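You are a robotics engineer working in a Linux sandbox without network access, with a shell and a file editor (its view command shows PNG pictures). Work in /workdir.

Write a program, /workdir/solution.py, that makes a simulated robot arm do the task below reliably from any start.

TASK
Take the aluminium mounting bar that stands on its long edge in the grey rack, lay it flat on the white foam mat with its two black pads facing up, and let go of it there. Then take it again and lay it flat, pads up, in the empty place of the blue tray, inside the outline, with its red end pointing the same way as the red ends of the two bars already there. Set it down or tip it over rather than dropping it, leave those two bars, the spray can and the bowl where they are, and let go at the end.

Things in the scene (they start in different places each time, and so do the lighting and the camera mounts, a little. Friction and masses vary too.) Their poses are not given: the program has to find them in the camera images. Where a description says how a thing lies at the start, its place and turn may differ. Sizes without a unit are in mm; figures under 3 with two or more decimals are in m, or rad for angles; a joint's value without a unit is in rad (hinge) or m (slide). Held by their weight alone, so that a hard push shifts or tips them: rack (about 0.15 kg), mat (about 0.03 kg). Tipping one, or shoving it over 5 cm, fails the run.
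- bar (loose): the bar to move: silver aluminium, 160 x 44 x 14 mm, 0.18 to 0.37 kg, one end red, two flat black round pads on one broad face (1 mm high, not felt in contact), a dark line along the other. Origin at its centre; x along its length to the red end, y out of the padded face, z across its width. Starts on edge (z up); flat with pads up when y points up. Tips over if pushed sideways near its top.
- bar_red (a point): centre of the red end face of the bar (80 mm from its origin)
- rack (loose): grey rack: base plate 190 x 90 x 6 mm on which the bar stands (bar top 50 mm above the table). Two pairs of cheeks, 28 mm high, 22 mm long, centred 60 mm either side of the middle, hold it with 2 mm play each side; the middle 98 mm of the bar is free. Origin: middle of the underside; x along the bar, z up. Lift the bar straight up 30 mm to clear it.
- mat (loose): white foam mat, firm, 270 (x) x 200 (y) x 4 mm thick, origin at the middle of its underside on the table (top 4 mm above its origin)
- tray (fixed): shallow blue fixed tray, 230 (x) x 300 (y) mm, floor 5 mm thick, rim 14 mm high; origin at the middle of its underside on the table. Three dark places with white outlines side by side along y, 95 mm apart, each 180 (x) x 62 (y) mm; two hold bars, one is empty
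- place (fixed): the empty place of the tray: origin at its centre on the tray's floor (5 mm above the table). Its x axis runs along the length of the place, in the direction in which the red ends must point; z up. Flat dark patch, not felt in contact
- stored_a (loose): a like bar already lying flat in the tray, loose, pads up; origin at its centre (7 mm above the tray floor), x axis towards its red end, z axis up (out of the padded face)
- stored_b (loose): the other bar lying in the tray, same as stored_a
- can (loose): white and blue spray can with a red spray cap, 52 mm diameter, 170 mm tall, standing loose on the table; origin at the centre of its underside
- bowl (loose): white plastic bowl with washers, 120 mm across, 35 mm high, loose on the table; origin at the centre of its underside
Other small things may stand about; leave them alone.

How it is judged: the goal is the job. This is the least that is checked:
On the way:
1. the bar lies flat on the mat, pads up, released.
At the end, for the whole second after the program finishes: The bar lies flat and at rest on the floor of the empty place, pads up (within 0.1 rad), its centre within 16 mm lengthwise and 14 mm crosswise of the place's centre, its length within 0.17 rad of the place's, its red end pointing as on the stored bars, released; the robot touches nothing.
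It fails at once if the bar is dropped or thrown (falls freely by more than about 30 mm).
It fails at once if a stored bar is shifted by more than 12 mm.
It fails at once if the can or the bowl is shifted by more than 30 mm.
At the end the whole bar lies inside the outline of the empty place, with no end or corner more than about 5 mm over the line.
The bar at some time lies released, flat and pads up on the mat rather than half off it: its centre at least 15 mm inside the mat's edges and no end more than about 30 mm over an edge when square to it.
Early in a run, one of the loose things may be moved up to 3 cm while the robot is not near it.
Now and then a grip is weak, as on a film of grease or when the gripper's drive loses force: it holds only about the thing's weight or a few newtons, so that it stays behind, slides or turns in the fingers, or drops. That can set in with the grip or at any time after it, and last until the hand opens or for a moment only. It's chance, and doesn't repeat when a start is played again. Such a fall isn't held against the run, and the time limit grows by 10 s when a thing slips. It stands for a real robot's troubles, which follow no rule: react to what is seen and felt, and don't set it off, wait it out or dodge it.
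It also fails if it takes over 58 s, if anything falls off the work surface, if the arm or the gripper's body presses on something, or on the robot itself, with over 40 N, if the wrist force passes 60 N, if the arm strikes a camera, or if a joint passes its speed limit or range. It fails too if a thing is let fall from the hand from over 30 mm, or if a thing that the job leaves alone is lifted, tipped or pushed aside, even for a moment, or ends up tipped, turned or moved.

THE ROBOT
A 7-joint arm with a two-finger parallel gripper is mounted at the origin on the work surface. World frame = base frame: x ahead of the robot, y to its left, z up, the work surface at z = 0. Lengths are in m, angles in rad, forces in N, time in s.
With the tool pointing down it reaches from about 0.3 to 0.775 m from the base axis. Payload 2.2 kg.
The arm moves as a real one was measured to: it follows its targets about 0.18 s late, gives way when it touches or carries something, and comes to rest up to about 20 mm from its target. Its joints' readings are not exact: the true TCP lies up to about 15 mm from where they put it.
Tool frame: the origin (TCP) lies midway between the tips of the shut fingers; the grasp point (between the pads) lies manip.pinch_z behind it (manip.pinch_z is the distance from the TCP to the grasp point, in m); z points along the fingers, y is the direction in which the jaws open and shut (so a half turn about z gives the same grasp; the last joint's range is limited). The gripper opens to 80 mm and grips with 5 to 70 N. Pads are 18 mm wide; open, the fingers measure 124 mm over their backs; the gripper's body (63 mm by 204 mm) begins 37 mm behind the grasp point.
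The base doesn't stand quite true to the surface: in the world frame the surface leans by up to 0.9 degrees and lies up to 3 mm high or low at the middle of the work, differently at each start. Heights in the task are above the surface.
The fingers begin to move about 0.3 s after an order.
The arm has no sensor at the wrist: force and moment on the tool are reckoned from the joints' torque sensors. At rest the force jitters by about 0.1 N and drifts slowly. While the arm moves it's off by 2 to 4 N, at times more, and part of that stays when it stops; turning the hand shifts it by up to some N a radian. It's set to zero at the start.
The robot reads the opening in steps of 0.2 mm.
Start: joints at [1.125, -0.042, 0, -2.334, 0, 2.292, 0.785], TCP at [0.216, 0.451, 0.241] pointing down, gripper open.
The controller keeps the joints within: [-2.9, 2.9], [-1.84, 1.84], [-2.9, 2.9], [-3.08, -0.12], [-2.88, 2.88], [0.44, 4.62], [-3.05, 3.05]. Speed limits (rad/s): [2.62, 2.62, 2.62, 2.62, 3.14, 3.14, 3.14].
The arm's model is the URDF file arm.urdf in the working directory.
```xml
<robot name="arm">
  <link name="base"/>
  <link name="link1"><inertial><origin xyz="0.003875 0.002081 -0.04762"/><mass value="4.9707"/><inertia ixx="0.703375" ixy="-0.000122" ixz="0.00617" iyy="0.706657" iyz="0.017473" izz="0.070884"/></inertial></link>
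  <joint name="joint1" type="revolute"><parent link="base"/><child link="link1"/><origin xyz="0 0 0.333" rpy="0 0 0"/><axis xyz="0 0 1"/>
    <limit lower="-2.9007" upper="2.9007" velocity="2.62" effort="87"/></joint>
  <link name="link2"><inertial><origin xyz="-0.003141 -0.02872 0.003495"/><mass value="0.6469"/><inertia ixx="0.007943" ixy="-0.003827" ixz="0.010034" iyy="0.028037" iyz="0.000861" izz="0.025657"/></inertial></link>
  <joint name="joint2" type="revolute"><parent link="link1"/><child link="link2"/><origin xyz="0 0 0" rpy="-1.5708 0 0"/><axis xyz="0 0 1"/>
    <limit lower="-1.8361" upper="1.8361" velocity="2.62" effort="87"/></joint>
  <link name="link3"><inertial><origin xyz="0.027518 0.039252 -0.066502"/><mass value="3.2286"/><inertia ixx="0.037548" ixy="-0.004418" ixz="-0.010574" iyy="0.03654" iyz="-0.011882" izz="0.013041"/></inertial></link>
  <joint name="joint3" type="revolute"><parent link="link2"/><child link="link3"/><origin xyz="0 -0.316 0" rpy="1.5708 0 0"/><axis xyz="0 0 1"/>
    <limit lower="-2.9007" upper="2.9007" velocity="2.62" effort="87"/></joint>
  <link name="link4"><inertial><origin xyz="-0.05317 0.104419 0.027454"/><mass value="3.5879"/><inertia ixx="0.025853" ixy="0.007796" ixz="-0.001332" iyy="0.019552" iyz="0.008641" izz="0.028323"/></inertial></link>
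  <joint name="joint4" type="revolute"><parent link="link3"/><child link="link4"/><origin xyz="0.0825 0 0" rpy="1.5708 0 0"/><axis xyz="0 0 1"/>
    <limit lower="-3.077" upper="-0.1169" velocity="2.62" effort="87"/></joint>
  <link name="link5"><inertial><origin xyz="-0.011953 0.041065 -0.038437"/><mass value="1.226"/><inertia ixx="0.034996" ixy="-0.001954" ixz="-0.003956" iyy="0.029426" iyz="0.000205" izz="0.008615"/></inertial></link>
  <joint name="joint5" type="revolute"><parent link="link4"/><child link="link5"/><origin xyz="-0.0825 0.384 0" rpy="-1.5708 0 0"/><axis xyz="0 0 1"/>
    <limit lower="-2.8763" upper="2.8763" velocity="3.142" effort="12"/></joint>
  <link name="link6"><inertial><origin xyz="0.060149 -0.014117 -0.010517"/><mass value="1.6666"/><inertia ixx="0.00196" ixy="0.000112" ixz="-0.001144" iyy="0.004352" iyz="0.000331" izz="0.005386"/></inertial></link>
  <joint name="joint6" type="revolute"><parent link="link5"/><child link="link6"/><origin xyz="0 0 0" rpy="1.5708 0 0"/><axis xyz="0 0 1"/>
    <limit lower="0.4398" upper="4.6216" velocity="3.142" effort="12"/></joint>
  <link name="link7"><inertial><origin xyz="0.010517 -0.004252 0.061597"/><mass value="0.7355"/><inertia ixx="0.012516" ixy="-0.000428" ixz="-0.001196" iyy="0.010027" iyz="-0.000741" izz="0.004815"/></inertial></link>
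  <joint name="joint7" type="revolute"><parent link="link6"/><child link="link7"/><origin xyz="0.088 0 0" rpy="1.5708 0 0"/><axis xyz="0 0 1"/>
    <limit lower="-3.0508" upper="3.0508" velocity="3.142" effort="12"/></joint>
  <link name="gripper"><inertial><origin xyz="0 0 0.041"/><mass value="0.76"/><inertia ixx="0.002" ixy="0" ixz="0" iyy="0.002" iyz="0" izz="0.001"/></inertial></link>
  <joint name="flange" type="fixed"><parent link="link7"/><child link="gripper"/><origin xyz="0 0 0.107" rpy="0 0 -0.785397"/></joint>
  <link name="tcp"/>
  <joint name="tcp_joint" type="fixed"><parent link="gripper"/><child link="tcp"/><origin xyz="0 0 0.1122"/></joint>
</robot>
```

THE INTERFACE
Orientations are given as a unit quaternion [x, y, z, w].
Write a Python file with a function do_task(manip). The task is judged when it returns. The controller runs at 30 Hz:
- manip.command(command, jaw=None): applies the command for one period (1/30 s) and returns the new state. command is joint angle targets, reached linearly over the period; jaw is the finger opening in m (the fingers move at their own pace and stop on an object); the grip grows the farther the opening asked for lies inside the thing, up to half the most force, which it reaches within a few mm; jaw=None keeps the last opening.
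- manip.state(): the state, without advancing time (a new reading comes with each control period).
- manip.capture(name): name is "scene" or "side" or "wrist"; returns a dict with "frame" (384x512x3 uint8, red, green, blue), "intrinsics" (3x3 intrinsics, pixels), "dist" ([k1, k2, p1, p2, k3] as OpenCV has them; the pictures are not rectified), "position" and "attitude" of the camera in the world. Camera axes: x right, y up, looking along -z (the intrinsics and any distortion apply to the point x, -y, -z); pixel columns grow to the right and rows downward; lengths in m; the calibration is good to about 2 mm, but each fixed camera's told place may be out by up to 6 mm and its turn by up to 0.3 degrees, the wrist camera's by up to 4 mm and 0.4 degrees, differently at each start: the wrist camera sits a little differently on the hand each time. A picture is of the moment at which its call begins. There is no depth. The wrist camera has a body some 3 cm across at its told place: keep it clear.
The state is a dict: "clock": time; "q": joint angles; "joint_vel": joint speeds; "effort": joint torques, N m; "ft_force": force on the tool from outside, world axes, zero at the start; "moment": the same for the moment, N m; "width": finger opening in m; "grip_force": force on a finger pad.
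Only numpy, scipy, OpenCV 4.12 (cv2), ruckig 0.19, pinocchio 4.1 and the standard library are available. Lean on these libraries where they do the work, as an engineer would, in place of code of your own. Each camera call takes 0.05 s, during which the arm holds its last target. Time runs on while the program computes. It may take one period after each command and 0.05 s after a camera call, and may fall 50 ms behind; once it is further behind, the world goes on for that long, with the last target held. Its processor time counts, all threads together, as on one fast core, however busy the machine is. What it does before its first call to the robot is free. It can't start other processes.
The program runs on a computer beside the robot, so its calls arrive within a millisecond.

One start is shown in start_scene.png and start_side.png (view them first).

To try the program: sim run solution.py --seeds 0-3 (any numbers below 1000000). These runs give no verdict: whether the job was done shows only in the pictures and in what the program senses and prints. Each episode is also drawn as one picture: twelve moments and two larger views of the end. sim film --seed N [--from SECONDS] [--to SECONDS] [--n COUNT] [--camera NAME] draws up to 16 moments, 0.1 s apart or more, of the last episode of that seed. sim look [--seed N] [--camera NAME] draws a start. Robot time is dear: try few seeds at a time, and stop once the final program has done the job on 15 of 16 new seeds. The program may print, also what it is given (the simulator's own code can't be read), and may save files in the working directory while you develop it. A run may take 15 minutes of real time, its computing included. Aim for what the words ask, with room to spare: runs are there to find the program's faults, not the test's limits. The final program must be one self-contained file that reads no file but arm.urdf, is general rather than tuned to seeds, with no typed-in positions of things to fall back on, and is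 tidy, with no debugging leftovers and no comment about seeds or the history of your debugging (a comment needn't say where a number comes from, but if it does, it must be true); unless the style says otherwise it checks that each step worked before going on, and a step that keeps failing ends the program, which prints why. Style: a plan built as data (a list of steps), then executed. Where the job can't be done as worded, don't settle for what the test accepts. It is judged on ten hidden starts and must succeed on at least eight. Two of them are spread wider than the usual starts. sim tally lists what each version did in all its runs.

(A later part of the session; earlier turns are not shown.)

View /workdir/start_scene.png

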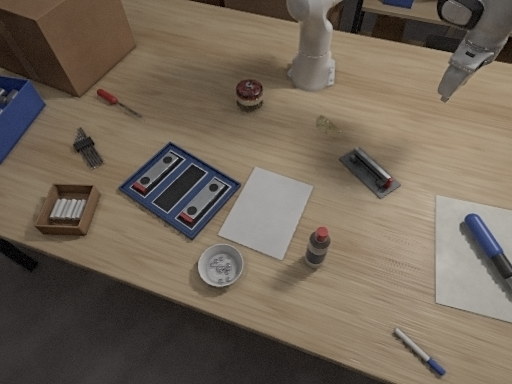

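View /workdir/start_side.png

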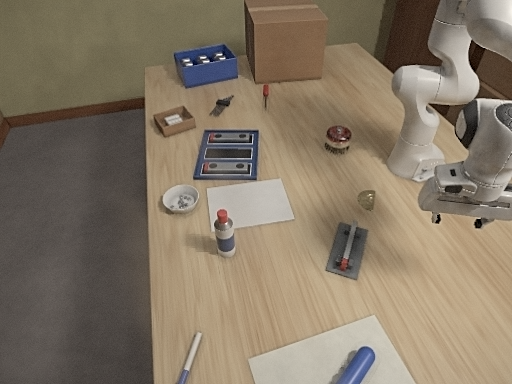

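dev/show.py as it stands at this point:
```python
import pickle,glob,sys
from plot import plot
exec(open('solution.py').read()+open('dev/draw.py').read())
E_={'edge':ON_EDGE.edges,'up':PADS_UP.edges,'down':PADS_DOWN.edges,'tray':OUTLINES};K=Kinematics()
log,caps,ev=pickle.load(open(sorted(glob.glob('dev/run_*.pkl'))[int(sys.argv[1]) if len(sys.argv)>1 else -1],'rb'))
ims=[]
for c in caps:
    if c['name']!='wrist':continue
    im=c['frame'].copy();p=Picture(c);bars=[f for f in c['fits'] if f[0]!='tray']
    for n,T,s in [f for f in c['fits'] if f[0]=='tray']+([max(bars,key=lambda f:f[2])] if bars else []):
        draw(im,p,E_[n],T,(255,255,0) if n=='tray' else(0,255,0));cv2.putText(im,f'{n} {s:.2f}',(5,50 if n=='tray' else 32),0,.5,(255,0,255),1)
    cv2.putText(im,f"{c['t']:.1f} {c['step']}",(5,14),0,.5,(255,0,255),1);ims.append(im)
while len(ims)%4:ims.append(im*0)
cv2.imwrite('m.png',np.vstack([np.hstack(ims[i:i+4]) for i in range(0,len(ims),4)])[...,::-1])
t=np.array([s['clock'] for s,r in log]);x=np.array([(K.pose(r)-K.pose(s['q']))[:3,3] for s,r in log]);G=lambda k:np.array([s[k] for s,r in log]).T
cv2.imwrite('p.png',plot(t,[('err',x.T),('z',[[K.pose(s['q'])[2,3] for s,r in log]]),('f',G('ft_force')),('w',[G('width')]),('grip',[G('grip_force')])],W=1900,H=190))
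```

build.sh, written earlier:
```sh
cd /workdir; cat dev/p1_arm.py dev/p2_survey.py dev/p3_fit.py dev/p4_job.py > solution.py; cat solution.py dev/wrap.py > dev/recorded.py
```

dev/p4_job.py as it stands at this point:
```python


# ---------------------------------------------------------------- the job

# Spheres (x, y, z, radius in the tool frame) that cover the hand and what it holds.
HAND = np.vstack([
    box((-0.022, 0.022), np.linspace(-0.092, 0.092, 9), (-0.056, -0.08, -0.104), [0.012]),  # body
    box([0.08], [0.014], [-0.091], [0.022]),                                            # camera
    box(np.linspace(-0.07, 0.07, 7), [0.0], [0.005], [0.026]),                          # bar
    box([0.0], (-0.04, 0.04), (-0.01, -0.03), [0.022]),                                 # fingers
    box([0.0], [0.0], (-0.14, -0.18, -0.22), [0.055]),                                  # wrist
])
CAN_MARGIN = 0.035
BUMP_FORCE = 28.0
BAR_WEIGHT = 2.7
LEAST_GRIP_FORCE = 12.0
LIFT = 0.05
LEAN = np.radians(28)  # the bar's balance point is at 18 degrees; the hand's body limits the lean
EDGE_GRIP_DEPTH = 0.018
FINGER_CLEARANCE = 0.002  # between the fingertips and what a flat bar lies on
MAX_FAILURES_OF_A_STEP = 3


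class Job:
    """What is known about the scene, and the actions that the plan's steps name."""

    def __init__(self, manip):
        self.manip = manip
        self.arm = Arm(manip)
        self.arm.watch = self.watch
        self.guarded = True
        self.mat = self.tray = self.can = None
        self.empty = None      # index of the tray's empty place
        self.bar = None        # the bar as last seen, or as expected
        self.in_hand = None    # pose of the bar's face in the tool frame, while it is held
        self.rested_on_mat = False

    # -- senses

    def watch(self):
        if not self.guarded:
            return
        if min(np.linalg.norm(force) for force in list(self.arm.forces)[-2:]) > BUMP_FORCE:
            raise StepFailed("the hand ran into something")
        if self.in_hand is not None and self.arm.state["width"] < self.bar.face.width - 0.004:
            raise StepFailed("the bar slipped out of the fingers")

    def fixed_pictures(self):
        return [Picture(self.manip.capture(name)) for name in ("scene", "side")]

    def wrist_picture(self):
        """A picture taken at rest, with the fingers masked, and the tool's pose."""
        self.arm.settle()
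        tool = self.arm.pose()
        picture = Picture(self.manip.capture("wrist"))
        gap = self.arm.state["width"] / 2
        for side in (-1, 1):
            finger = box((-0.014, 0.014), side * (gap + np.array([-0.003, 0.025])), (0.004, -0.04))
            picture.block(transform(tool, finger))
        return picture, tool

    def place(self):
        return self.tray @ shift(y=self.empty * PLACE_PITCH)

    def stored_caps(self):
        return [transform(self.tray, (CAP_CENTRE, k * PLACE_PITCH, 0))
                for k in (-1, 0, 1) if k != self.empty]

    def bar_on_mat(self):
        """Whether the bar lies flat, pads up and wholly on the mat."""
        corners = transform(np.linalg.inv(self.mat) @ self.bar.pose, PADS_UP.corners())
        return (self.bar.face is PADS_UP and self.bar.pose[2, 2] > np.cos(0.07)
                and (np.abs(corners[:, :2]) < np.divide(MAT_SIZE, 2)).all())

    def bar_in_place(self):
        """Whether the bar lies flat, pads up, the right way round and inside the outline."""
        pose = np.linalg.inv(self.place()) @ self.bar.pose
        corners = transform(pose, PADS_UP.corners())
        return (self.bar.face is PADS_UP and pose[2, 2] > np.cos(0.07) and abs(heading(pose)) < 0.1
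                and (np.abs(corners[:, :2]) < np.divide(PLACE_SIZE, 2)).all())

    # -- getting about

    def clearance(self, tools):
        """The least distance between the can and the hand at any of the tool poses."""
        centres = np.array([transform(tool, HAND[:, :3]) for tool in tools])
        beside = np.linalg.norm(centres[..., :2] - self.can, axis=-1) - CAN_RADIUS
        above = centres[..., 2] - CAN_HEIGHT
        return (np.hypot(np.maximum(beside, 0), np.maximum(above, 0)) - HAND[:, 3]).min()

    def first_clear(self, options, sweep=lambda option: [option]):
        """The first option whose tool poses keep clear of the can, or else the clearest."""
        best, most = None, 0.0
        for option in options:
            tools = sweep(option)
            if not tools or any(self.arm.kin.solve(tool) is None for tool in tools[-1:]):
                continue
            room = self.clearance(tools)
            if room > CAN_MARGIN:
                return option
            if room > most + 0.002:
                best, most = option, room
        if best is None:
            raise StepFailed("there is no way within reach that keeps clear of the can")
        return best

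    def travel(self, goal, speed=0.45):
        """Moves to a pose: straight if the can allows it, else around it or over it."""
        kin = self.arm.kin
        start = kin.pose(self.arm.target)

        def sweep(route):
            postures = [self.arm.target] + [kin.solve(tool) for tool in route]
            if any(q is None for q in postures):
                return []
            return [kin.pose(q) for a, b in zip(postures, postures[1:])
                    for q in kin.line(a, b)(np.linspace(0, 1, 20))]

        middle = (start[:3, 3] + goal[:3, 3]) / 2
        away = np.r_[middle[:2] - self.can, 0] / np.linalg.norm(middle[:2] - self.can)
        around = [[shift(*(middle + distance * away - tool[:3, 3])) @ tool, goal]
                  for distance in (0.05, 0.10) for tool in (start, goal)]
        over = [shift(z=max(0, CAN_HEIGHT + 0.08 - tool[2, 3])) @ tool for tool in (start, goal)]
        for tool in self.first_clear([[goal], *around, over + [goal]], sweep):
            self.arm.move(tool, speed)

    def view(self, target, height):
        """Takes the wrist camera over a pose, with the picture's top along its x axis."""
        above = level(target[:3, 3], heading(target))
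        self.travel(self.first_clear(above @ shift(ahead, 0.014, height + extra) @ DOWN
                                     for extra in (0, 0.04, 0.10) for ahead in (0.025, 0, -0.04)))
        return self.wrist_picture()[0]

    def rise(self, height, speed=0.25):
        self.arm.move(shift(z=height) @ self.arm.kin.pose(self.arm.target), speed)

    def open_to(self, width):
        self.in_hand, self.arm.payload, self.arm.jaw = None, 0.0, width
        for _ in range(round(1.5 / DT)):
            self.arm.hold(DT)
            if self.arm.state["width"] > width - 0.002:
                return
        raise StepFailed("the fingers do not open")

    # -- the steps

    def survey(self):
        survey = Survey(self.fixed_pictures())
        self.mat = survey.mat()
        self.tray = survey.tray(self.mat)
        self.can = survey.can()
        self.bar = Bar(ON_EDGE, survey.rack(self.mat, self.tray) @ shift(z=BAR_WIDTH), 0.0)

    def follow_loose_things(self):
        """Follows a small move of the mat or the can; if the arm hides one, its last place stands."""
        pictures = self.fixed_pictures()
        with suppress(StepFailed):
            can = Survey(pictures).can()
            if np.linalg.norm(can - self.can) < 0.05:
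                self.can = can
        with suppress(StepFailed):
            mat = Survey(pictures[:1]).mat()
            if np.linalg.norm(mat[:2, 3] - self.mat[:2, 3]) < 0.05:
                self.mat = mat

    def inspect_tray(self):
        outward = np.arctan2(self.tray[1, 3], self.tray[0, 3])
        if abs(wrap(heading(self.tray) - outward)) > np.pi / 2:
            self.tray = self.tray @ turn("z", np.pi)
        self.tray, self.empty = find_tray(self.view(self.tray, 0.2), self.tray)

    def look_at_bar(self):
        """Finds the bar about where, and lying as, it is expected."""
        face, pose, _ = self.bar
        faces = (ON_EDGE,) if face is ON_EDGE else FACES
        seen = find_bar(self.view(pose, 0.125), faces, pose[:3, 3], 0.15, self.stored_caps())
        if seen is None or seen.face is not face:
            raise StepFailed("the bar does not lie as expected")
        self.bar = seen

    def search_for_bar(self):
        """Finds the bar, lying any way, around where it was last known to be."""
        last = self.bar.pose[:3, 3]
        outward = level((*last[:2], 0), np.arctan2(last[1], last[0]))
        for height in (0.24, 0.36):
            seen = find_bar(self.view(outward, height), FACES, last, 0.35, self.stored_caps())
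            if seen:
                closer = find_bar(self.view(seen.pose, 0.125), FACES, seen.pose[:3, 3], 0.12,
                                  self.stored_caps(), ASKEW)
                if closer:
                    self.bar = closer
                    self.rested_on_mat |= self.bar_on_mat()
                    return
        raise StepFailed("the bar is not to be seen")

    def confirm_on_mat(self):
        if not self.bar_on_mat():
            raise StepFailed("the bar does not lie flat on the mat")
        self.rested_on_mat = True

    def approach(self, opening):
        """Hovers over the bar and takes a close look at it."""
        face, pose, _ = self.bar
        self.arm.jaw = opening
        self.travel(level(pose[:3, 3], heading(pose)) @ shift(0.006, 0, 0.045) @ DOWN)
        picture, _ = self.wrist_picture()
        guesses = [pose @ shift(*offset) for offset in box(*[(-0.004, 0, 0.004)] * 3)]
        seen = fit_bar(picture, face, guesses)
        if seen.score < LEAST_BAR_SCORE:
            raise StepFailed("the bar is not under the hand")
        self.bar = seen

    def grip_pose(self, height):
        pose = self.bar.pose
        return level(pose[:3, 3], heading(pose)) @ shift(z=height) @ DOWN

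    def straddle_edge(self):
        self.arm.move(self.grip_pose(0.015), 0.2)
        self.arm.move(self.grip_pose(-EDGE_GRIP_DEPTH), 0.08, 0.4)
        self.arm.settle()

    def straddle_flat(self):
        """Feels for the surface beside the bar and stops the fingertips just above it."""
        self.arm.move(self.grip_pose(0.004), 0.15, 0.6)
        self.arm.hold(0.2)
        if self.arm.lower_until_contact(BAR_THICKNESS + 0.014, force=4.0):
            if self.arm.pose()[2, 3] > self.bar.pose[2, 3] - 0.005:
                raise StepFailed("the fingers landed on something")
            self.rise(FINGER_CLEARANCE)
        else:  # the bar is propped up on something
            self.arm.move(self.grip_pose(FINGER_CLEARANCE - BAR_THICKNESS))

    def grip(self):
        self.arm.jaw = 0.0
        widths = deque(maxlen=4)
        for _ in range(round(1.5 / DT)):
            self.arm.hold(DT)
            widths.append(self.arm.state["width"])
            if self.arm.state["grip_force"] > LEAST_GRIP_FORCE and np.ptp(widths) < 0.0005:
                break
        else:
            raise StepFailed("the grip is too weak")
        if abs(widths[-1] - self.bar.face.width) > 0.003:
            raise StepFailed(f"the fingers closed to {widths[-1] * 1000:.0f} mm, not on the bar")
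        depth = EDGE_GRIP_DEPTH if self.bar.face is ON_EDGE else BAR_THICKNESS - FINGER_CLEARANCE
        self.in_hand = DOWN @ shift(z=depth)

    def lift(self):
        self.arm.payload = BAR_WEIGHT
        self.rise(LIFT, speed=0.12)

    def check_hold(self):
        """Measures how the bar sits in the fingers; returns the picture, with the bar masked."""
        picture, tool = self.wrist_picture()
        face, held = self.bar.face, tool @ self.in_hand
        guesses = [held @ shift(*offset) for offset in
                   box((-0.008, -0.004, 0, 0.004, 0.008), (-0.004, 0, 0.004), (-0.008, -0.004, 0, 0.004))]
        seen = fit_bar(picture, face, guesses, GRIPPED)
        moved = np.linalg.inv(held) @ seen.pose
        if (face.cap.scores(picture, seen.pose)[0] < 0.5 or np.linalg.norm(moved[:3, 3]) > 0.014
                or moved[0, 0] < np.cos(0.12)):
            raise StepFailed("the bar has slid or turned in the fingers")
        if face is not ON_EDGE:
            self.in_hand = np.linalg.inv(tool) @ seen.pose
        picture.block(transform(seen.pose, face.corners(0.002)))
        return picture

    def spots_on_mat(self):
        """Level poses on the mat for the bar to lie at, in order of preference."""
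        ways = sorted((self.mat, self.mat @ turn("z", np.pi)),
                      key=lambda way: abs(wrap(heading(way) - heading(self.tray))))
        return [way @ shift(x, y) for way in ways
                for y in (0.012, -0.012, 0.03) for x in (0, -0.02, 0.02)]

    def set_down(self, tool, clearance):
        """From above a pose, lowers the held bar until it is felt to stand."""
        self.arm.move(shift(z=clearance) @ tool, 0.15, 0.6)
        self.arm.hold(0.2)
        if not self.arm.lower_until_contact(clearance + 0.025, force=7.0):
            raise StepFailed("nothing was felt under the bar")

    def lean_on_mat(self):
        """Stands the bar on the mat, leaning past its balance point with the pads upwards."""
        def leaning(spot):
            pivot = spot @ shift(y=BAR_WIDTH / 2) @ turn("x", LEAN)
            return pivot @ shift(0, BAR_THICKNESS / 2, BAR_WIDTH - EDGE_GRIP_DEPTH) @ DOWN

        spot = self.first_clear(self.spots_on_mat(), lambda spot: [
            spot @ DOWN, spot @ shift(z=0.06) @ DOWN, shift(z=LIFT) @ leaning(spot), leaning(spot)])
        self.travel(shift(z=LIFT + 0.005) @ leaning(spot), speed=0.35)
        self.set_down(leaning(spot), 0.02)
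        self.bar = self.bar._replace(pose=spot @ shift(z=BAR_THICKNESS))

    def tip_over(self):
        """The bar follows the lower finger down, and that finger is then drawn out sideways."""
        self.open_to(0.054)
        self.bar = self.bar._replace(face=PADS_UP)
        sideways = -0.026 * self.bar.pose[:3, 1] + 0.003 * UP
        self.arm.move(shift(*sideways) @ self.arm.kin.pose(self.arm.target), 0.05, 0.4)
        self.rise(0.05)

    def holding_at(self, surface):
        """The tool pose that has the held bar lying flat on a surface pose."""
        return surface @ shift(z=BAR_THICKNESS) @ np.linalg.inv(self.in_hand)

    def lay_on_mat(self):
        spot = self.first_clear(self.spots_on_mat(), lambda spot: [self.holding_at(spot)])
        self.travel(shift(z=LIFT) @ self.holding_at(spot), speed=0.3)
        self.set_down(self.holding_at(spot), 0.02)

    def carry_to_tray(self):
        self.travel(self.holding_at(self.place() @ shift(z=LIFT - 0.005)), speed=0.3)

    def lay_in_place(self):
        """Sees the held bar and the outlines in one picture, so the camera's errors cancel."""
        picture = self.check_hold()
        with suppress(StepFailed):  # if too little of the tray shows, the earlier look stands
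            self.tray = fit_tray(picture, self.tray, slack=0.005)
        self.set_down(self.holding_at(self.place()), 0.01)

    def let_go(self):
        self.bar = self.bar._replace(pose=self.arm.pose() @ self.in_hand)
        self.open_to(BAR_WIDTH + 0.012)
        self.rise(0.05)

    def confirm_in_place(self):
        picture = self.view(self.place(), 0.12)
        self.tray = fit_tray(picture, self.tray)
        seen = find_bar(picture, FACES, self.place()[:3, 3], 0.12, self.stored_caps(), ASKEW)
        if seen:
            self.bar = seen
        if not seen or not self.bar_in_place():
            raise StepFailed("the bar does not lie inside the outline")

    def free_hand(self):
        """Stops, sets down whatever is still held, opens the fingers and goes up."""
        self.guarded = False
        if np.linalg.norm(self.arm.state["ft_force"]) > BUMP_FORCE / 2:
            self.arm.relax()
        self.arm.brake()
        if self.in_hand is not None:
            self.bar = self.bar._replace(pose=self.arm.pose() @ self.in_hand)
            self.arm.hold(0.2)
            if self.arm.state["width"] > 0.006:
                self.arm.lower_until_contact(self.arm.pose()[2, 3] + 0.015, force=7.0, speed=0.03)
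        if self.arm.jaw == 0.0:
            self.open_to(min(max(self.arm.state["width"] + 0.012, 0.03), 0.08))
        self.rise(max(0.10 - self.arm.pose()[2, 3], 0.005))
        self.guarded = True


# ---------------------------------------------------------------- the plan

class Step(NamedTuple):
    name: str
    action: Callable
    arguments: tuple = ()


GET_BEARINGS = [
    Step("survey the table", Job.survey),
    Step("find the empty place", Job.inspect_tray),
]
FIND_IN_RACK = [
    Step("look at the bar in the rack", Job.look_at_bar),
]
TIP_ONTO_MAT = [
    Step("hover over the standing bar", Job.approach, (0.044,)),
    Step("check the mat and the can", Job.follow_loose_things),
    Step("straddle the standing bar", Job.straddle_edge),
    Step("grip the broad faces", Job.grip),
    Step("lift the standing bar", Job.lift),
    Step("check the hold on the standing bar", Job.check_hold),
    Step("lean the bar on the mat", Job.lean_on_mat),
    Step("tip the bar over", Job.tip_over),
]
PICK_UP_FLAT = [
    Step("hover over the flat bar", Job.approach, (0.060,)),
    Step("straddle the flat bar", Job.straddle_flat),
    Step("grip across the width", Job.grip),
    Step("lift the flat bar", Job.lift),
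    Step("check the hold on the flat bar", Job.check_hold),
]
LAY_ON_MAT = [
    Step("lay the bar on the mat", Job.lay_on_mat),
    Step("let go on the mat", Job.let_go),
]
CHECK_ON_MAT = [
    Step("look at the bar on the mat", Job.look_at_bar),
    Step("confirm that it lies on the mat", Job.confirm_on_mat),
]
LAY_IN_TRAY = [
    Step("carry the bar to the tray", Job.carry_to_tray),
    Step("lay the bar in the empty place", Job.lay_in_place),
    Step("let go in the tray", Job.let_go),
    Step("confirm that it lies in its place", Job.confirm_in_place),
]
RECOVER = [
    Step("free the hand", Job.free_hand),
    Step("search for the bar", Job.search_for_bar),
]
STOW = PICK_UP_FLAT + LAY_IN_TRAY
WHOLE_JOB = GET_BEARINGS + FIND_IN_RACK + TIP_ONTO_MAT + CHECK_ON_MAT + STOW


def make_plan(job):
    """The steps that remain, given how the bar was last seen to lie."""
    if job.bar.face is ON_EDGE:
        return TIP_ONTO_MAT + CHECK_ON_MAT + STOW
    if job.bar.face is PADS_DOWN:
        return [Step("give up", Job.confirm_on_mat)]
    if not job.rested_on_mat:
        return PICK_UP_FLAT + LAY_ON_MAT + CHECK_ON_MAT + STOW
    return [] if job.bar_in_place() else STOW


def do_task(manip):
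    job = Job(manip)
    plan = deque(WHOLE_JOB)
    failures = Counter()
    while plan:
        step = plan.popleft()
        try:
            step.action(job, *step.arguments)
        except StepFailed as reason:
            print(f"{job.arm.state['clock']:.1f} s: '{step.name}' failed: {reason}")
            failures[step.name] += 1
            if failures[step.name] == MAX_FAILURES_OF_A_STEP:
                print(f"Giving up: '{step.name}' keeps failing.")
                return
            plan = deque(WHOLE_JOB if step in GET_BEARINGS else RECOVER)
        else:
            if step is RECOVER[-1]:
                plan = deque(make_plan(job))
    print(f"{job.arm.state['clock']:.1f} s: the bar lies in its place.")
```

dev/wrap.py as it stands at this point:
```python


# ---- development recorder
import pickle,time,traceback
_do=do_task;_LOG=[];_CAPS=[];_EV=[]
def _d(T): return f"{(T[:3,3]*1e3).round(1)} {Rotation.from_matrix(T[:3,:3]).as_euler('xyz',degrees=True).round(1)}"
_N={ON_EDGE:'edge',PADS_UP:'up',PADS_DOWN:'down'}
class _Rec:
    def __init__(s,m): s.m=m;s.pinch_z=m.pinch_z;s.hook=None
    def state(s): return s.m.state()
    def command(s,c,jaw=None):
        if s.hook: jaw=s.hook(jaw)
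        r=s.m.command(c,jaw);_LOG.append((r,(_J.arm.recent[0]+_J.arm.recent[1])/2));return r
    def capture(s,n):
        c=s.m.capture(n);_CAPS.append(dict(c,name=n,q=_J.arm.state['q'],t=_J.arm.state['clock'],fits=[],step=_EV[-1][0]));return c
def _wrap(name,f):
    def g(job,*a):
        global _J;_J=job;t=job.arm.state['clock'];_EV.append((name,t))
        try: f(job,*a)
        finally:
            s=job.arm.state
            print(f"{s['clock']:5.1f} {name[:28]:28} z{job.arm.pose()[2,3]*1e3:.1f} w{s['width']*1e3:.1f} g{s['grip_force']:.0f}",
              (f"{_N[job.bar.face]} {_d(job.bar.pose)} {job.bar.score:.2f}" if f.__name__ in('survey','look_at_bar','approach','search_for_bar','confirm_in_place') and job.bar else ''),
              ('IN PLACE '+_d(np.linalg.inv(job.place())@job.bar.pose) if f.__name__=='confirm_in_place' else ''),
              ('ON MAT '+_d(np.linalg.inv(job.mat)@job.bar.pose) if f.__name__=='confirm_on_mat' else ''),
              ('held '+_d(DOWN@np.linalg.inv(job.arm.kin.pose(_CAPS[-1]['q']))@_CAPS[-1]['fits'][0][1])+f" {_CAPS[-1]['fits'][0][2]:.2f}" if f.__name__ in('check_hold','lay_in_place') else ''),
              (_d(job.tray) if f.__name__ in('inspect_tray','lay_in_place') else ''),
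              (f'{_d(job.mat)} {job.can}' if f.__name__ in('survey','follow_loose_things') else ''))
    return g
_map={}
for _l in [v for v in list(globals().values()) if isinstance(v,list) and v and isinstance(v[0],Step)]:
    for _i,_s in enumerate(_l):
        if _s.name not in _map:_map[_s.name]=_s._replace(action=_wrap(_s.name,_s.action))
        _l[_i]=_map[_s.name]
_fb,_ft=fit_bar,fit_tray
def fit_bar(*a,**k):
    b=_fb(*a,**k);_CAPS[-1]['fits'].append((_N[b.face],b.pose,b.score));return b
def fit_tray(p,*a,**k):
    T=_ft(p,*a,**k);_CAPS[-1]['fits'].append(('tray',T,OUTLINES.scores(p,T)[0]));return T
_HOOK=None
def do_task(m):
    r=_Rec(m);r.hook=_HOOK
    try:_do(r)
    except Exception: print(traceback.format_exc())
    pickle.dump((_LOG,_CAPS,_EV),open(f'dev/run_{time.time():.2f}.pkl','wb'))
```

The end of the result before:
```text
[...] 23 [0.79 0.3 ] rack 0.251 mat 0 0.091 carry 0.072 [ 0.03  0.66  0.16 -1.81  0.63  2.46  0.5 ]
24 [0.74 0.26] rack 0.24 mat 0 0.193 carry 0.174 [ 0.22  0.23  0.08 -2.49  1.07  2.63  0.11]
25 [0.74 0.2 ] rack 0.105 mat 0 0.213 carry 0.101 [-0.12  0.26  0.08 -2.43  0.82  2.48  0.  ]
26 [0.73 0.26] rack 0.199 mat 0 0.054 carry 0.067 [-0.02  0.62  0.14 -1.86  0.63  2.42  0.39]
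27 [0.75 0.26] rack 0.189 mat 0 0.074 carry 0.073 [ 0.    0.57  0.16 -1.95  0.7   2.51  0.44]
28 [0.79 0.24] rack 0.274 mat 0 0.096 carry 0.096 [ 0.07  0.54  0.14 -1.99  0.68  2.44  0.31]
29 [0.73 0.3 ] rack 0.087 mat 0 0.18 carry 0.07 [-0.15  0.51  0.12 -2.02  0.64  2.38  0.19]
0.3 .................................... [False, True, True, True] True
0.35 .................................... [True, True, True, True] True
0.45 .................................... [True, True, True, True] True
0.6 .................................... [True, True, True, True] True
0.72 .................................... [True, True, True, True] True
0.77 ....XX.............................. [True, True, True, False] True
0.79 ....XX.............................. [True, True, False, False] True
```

```bash
cd /workdir; cat > dev/inject.sh <<'E'
# usage: inject.sh seed "[(step text, delay, duration, jaw), ...]"
cd /workdir; cp dev/recorded.py dev/faulty.py; cat >> dev/faulty.py <<F
_FAULTS=$2;_ON={}
def _HOOK(jaw):
    t=_J.arm.state['clock']
    for i,(name,delay,dur,w) in enumerate(_FAULTS):
        if i not in _ON and name in _EV[-1][0] and t>_EV[-1][1]+delay:_ON[i]=t;print(f'{t:5.1f} INJECT',name)
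        if i in _ON and t<_ON[i]+dur and jaw==0:return w
    return jaw
F
sim run dev/faulty.py --seeds $1-$1 | cut -c1-170
E
sh dev/inject.sh 11 "[('lean the bar',0.05,0.2,0.018),('carry the bar',0.45,0.2,0.048)]"; python3 dev/show.py; ls -t pics | head -1
```

View /workdir/m.png

```text
seed 11: ran (31.52 s, 0.18 s of it while the program computed)
  peaks (forces smoothed over 0.04 s; joint_speed as a share of its limit): {'wrist_N': 9.4, 'joint_speed': 0.45}
  printed:
      0.0 survey the table             z239.0 w80.4 g0 edge [442.4 323.2  50. ] [ 0.  0. 52.] 0.00     [640.  90.   4.] [0. 0. 0.] [0.705 0.265]
      3.7 find the empty place         z205.1 w80.4 g0     [ 606.4 -306.4   10.7] [-1.6 -0.6  9.9] 
      5.9 look at the bar in the rack  z174.9 w80.4 g0 edge [447.8 319.1  44.5] [-0.  -0.  50.3] 1.00     
      7.0 hover over the standing bar  z90.2 w43.9 g0 edge [445.6 319.9  45.5] [-0.  -0.2 51.3] 1.00     
      7.0 check the mat and the can    z90.2 w43.9 g0      [625. 110.   4.] [0. 0. 0.] [0.705 0.265]
      8.5 straddle the standing bar    z27.8 w43.9 g0      
      9.3 grip the broad faces         z27.8 w13.9 g35      
     10.0 lift the standing bar        z78.2 w13.9 g35      
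     10.0 check the hold on the standi z78.0 w13.9 g35    held [ 1.6 -1.4  8. ] [ -0.  -11.7   0. ] 0.77  
    10.0 s: 'check the hold on the standing bar' failed: the bar has slid or turned in the fingers
     13.9 free the hand                z99.7 w30.0 g0      
     16.1 search for the bar           z170.2 w30.0 g0 edge [449.9 319.2  52.6] [ 0.1 -1.3 50.5] 0.80     
     17.0 hover over the standing bar  z98.5 w43.9 g0 edge [447.5 319.1  47.3] [ 0.1 -1.4 51.4] 1.00     
     17.0 check the mat and the can    z98.5 w43.9 g0      [625. 110.   4.] [0. 0. 0.] [0.705 0.265]
     18.6 straddle the standing bar    z29.7 w43.9 g0      
     19.4 grip the broad faces         z29.7 w13.9 g35      
     20.1 lift the standing bar        z80.1 w13.9 g35      
     20.1 check the hold on the standi z79.9 w13.9 g35    held [ 1.4 -1.6  6.7] [ -0.  -12.4   0. ] 0.75  
    20.1 s: 'check the hold on the standing bar' failed: the bar has slid or turned in the fingers
     23.9 free the hand                z99.8 w30.0 g0      
     26.1 search for the bar           z169.9 w30.0 g0 edge [450.9 317.3  49.4] [-0.1 -0.9 51.1] 0.80     
     27.1 hover over the standing bar  z95.4 w43.9 g0 edge [449.1 317.6  47. ] [-0.  -1.1 51.3] 1.00     
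     27.1 check the mat and the can    z95.4 w43.9 g0      [625. 110.   4.] [0. 0. 0.] [0.705 0.265]
     28.6 straddle the standing bar    z29.2 w43.9 g0      
     29.4 grip the broad faces         z29.2 w13.9 g35      
     30.1 lift the standing bar        z79.7 w13.9 g35      
     30.2 check the hold on the standi z79.1 w13.9 g35    held [ 1.2 -1.   7.5] [ -0.  -11.1   0. ] 0.77  
    30.2 s: 'check the hold on the standing bar' failed: the bar has slid or turned in the fingers
    Giving up: 'check the hold on the standing bar' keeps failing.
seed 11 drawn, picture: /workdir/pics/film_15_11.png
1 run
film_15_11.png
```

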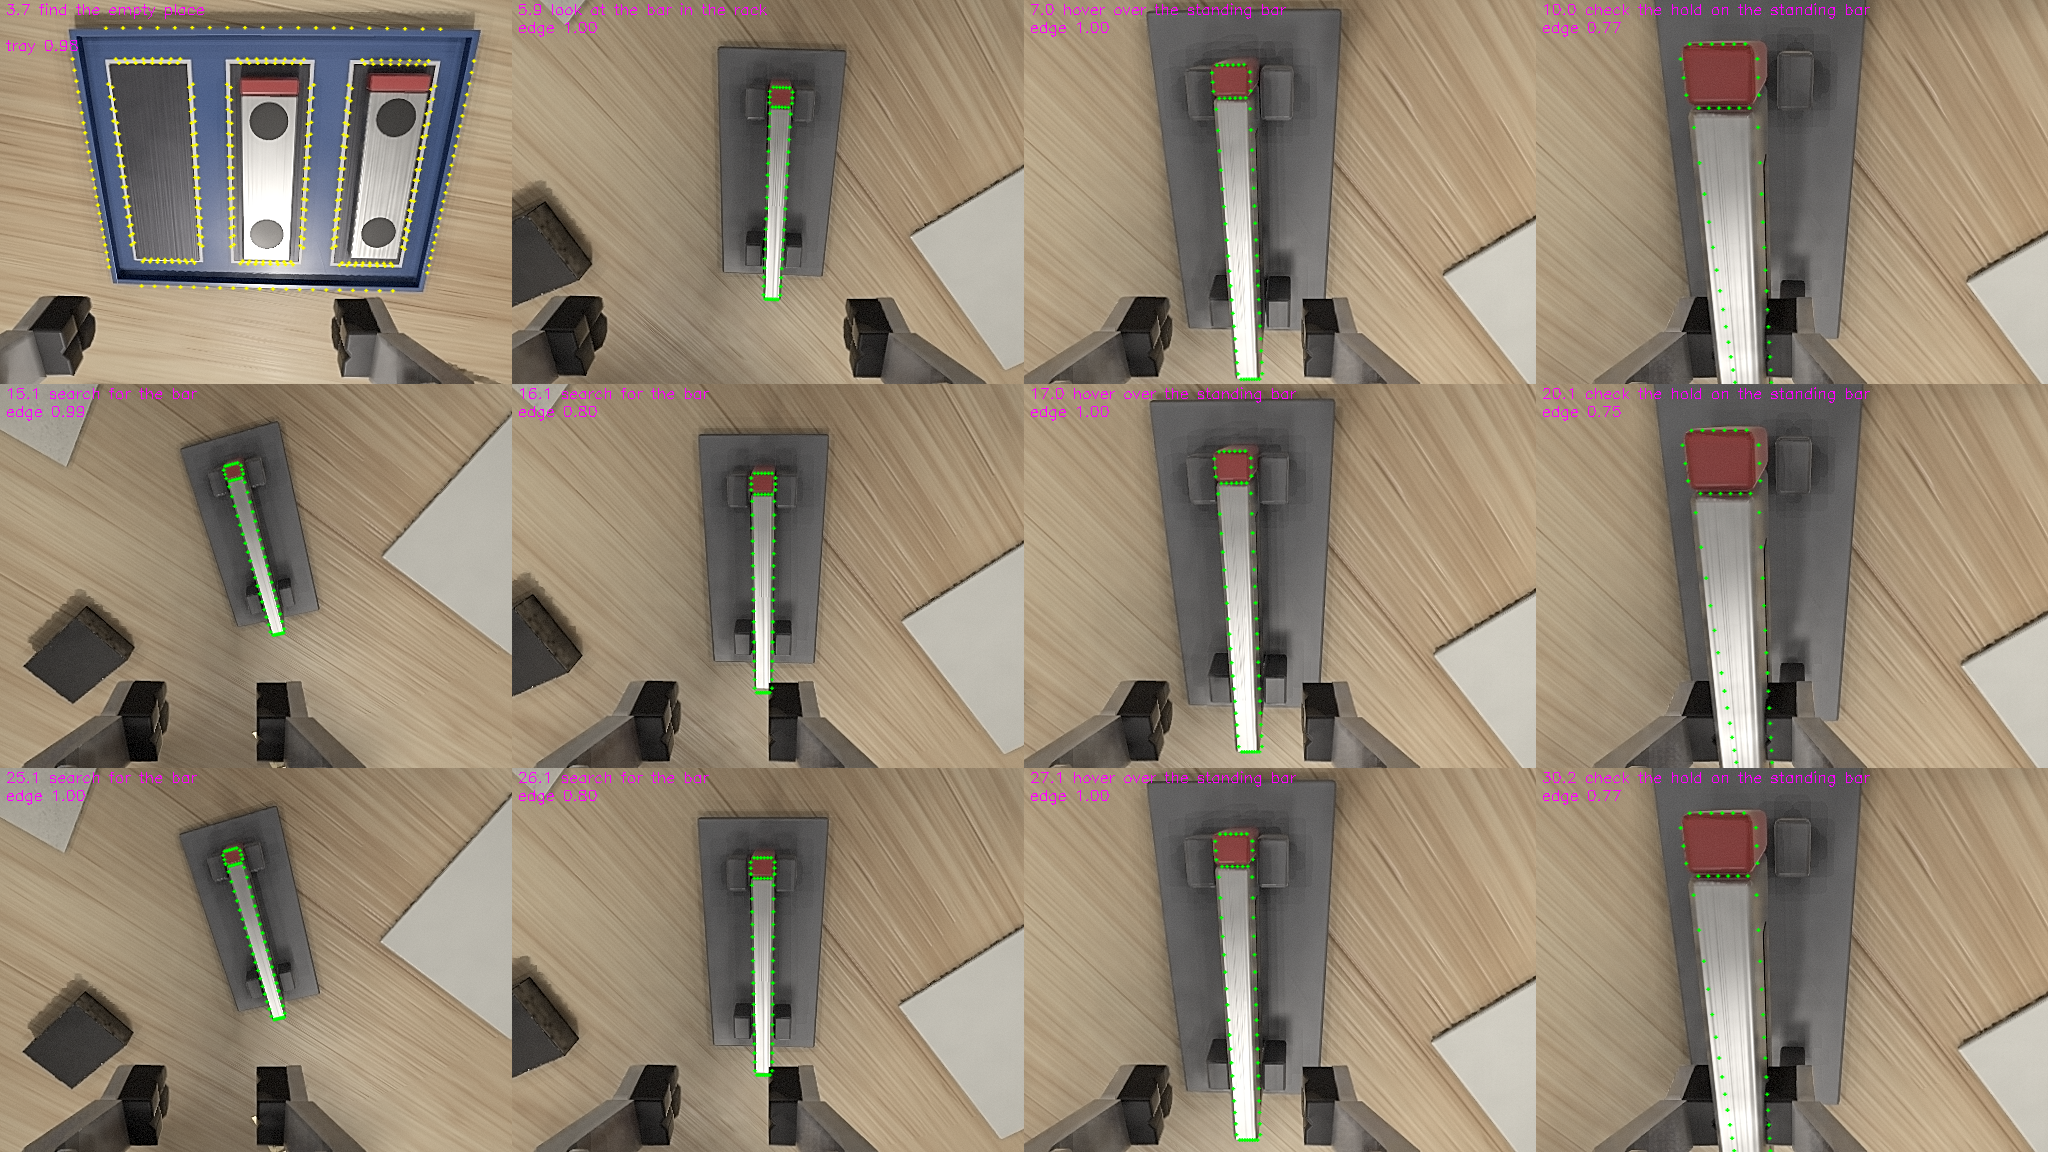

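```bash
cd /workdir; python3 - <<'E'
s=open('dev/p4_job.py').read()
a=s.index("    def lift(self):");b=s.index("    def spots_on_mat")
s=s[:a]+'''    def lift(self):
        self.arm.payload = BAR_WEIGHT
        self.rise(LIFT, speed=0.12)

    def red_end_in_hand(self):
        """How red the picture is around the place where the held bar's red end belongs."""
        picture, tool = self.wrist_picture()
        window = box(CAP_CENTRE + np.linspace(-0.014, 0.014, 29), np.linspace(-0.02, 0.02, 41), [0])
        return picture.sample(picture.red, transform(tool @ self.in_hand, window)[None]).ravel()

    def lift_standing(self):
        """Lifts the bar and checks that its red end has kept its place in the picture."""
        before = self.red_end_in_hand()
        self.lift()
        after = self.red_end_in_hand()
        if before @ after < 0.7 * np.linalg.norm(before) * np.linalg.norm(after) + 1:
            raise StepFailed("the bar has slid or turned in the fingers")

    def measure_hold(self):
        """Measures how the flat bar sits in the fingers; returns the picture, the bar masked."""
        picture, tool = self.wrist_picture()
        face, held = self.bar.face, tool @ self.in_hand
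        guesses = [held @ shift(*offset) for offset in
                   box(np.linspace(-0.008, 0.008, 5), (-0.004, 0, 0.004), (-0.008, -0.004, 0, 0.004))]
        seen = fit_bar(picture, face, guesses, GRIPPED)
        moved = np.linalg.inv(held) @ seen.pose
        if (seen.score < LEAST_BAR_SCORE or np.linalg.norm(moved[:3, 3]) > 0.012
                or moved[0, 0] < np.cos(0.12)):
            raise StepFailed("the bar has slid or turned in the fingers")
        self.in_hand = np.linalg.inv(tool) @ seen.pose
        picture.block(transform(seen.pose, face.corners(0.002)))
        return picture

'''+s[b:]
s=s.replace("check_hold","measure_hold").replace('''Job.lift),
    Step("check the hold on the standing bar", Job.measure_hold),''','''Job.lift_standing),''')
s=s.replace('''        above = level(target[:3, 3], heading(target))
''','''        above = level(target[:3, 3], heading(target))
        self.arm.jaw = FULLY_OPEN
''').replace("0.03), 0.08))","0.03), FULLY_OPEN))").replace("LIFT = 0.05\n","FULLY_OPEN = 0.08\nCAMERA_ASIDE = 0.014  # the wrist camera's distance from the middle of the jaws\nLIFT = 0.05\n")
s=s.replace("shift(ahead, 0.014,","shift(ahead, CAMERA_ASIDE,").replace("shift(0.006, 0, 0.045) @ DOWN)","shift(0.006, aside, 0.045) @ DOWN)")
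s=s.replace('''        self.arm.jaw = opening
''','''        self.arm.jaw = opening
        aside = CAMERA_ASIDE if face is ON_EDGE else 0.0  # so that only the narrow face shows
''').replace("(0.044,)","(0.052,)")
open('dev/p4_job.py','w').write(s)
s=open('dev/wrap.py').read()
s=s.replace("check_hold","measure_hold")
s=s.replace("_HOOK=None","""_re=Job.red_end_in_hand;_R=[]
def _re2(j):
    _R.append(_re(j))
    if len(_R)%2==0:print('      held red',_R[-2].sum().round(),_R[-1].sum().round(),round(float(_R[-1]@_R[-2]/np.linalg.norm(_R[-1])/np.linalg.norm(_R[-2])),3))
    return _R[-1]
Job.red_end_in_hand=_re2
_HOOK=None""")
open('dev/wrap.py','w').write(s)
E
sh dev/build.sh; sh dev/inject.sh 11 "[('lean the bar',0.05,0.2,0.018),('carry the bar',0.45,0.2,0.048)]"; python3 dev/show.py; ls -t pics | head -1
```

View /workdir/m.png

```text
seed 11: ran (48.84 s, 0.47 s of it while the program computed)
  peaks (forces smoothed over 0.04 s; joint_speed as a share of its limit): {'wrist_N': 9.33, 'joint_speed': 0.45}
  printed:
      0.0 survey the table             z239.0 w80.4 g0 edge [442.4 323.2  50. ] [ 0.  0. 52.] 0.00     [640.  90.   4.] [0. 0. 0.] [0.705 0.265]
      3.7 find the empty place         z205.1 w79.9 g0     [ 606.4 -306.4   10.7] [-1.6 -0.6  9.9] 
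      5.9 look at the bar in the rack  z174.9 w79.9 g0 edge [447.9 319.2  44.5] [ 0.  -0.  50.3] 1.00     
      6.9 hover over the standing bar  z90.4 w52.1 g0 edge [445.4 320.6  45.8] [-0.  -0.1 50.3] 1.00     
      6.9 check the mat and the can    z90.4 w52.1 g0      [625. 110.   4.] [0. 0. 0.] [0.705 0.265]
      8.4 straddle the standing bar    z28.4 w52.1 g0      
      9.3 grip the broad faces         z28.4 w13.9 g35      
          held red 208.0 203.0 0.996
     10.1 lift the standing bar        z78.4 w13.9 g35      
     10.2 INJECT lean the bar
     10.8 lean the bar on the mat      z84.6 w8.6 g0      
    10.8 s: 'lean the bar on the mat' failed: the bar slipped out of the fingers
     12.4 free the hand                z101.0 w30.0 g0      
     14.8 search for the bar           z134.7 w79.9 g0 up [486.8 235.8  10.7] [-3.6 -0.6 46.7] 1.15     
     15.8 hover over the flat bar      z56.7 w60.0 g0 up [484.4 237.3  11.3] [-3.7 -0.7 46.8] 1.15     
     17.9 straddle the flat bar        z8.0 w60.0 g0      
     18.5 grip across the width        z7.9 w43.7 g35      
     19.2 lift the flat bar            z58.6 w43.7 g35      
     19.7 check the hold on the flat b z57.2 w43.7 g35    held [ 0.3 -0.6  3.3] [-0.  -1.3  0. ] 1.03  
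     23.4 lay the bar on the mat       z14.4 w43.7 g35      
     24.5 let go on the mat            z64.8 w55.9 g0      
     26.0 look at the bar on the mat   z142.0 w79.9 g0 up [628.  118.8  16.9] [-0.  -0.1  0.1] 1.08     
     26.0 confirm that it lies on the  z142.0 w79.9 g0   ON MAT [ 3.   8.8 12.9] [-0.  -0.1  0.1]   
     27.6 hover over the flat bar      z62.5 w60.0 g0 up [625.9 120.7  16.9] [-0.1 -0.6  0.2] 1.05     
     29.8 straddle the flat bar        z10.0 w60.0 g0      
     30.4 grip across the width        z10.0 w43.7 g35      
     31.1 lift the flat bar            z60.7 w43.7 g35      
     31.6 check the hold on the flat b z59.3 w43.7 g35    held [-0.5 -0.2 10. ] [-0.   0.2 -0. ] 0.98  
     32.1 INJECT carry the bar
     32.7 carry the bar to the tray    z60.5 w38.6 g0      
    32.7 s: 'carry the bar to the tray' failed: the bar slipped out of the fingers
     34.4 free the hand                z101.5 w30.0 g0      
     37.1 search for the bar           z135.5 w79.9 g0 up [608.  -48.4  13.3] [-2.1 -1.1  7.5] 1.15     
     38.3 hover over the flat bar      z58.5 w60.0 g0 up [606.9 -45.6  13.7] [-2.2 -1.1  7.6] 1.14     
     40.4 straddle the flat bar        z6.7 w60.0 g0      
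     41.0 grip across the width        z6.7 w43.7 g35      
     41.7 lift the flat bar            z57.4 w43.7 g35      
     42.2 check the hold on the flat b z56.0 w43.7 g35    held [ 0.3 -0.3 10.1] [-0.   1.1  0. ] 1.01  
     43.3 carry the bar to the tray    z56.9 w43.7 g35      
     45.5 lay the bar in the empty pla z13.0 w43.7 g35    held [ 0.2 -0.2 10.2] [-0.   1.3  0. ] 1.01 [ 607.6 -299.    11.8] [-1.9 -0.7 10.3] 
     46.6 let go in the tray           z63.5 w55.9 g0      
     47.4 confirm that it lies in its  z127.8 w79.9 g0 up [ 591.4 -210.    19.7] [-1.1 -0.7 10.3] 1.14 IN PLACE [-0.4 -2.2 10.3] [0.9 0.  0.1]    
    47.4 s: the bar lies in its place.
seed 11 drawn, picture: /workdir/pics/film_16_11.png
1 run
film_16_11.png
```

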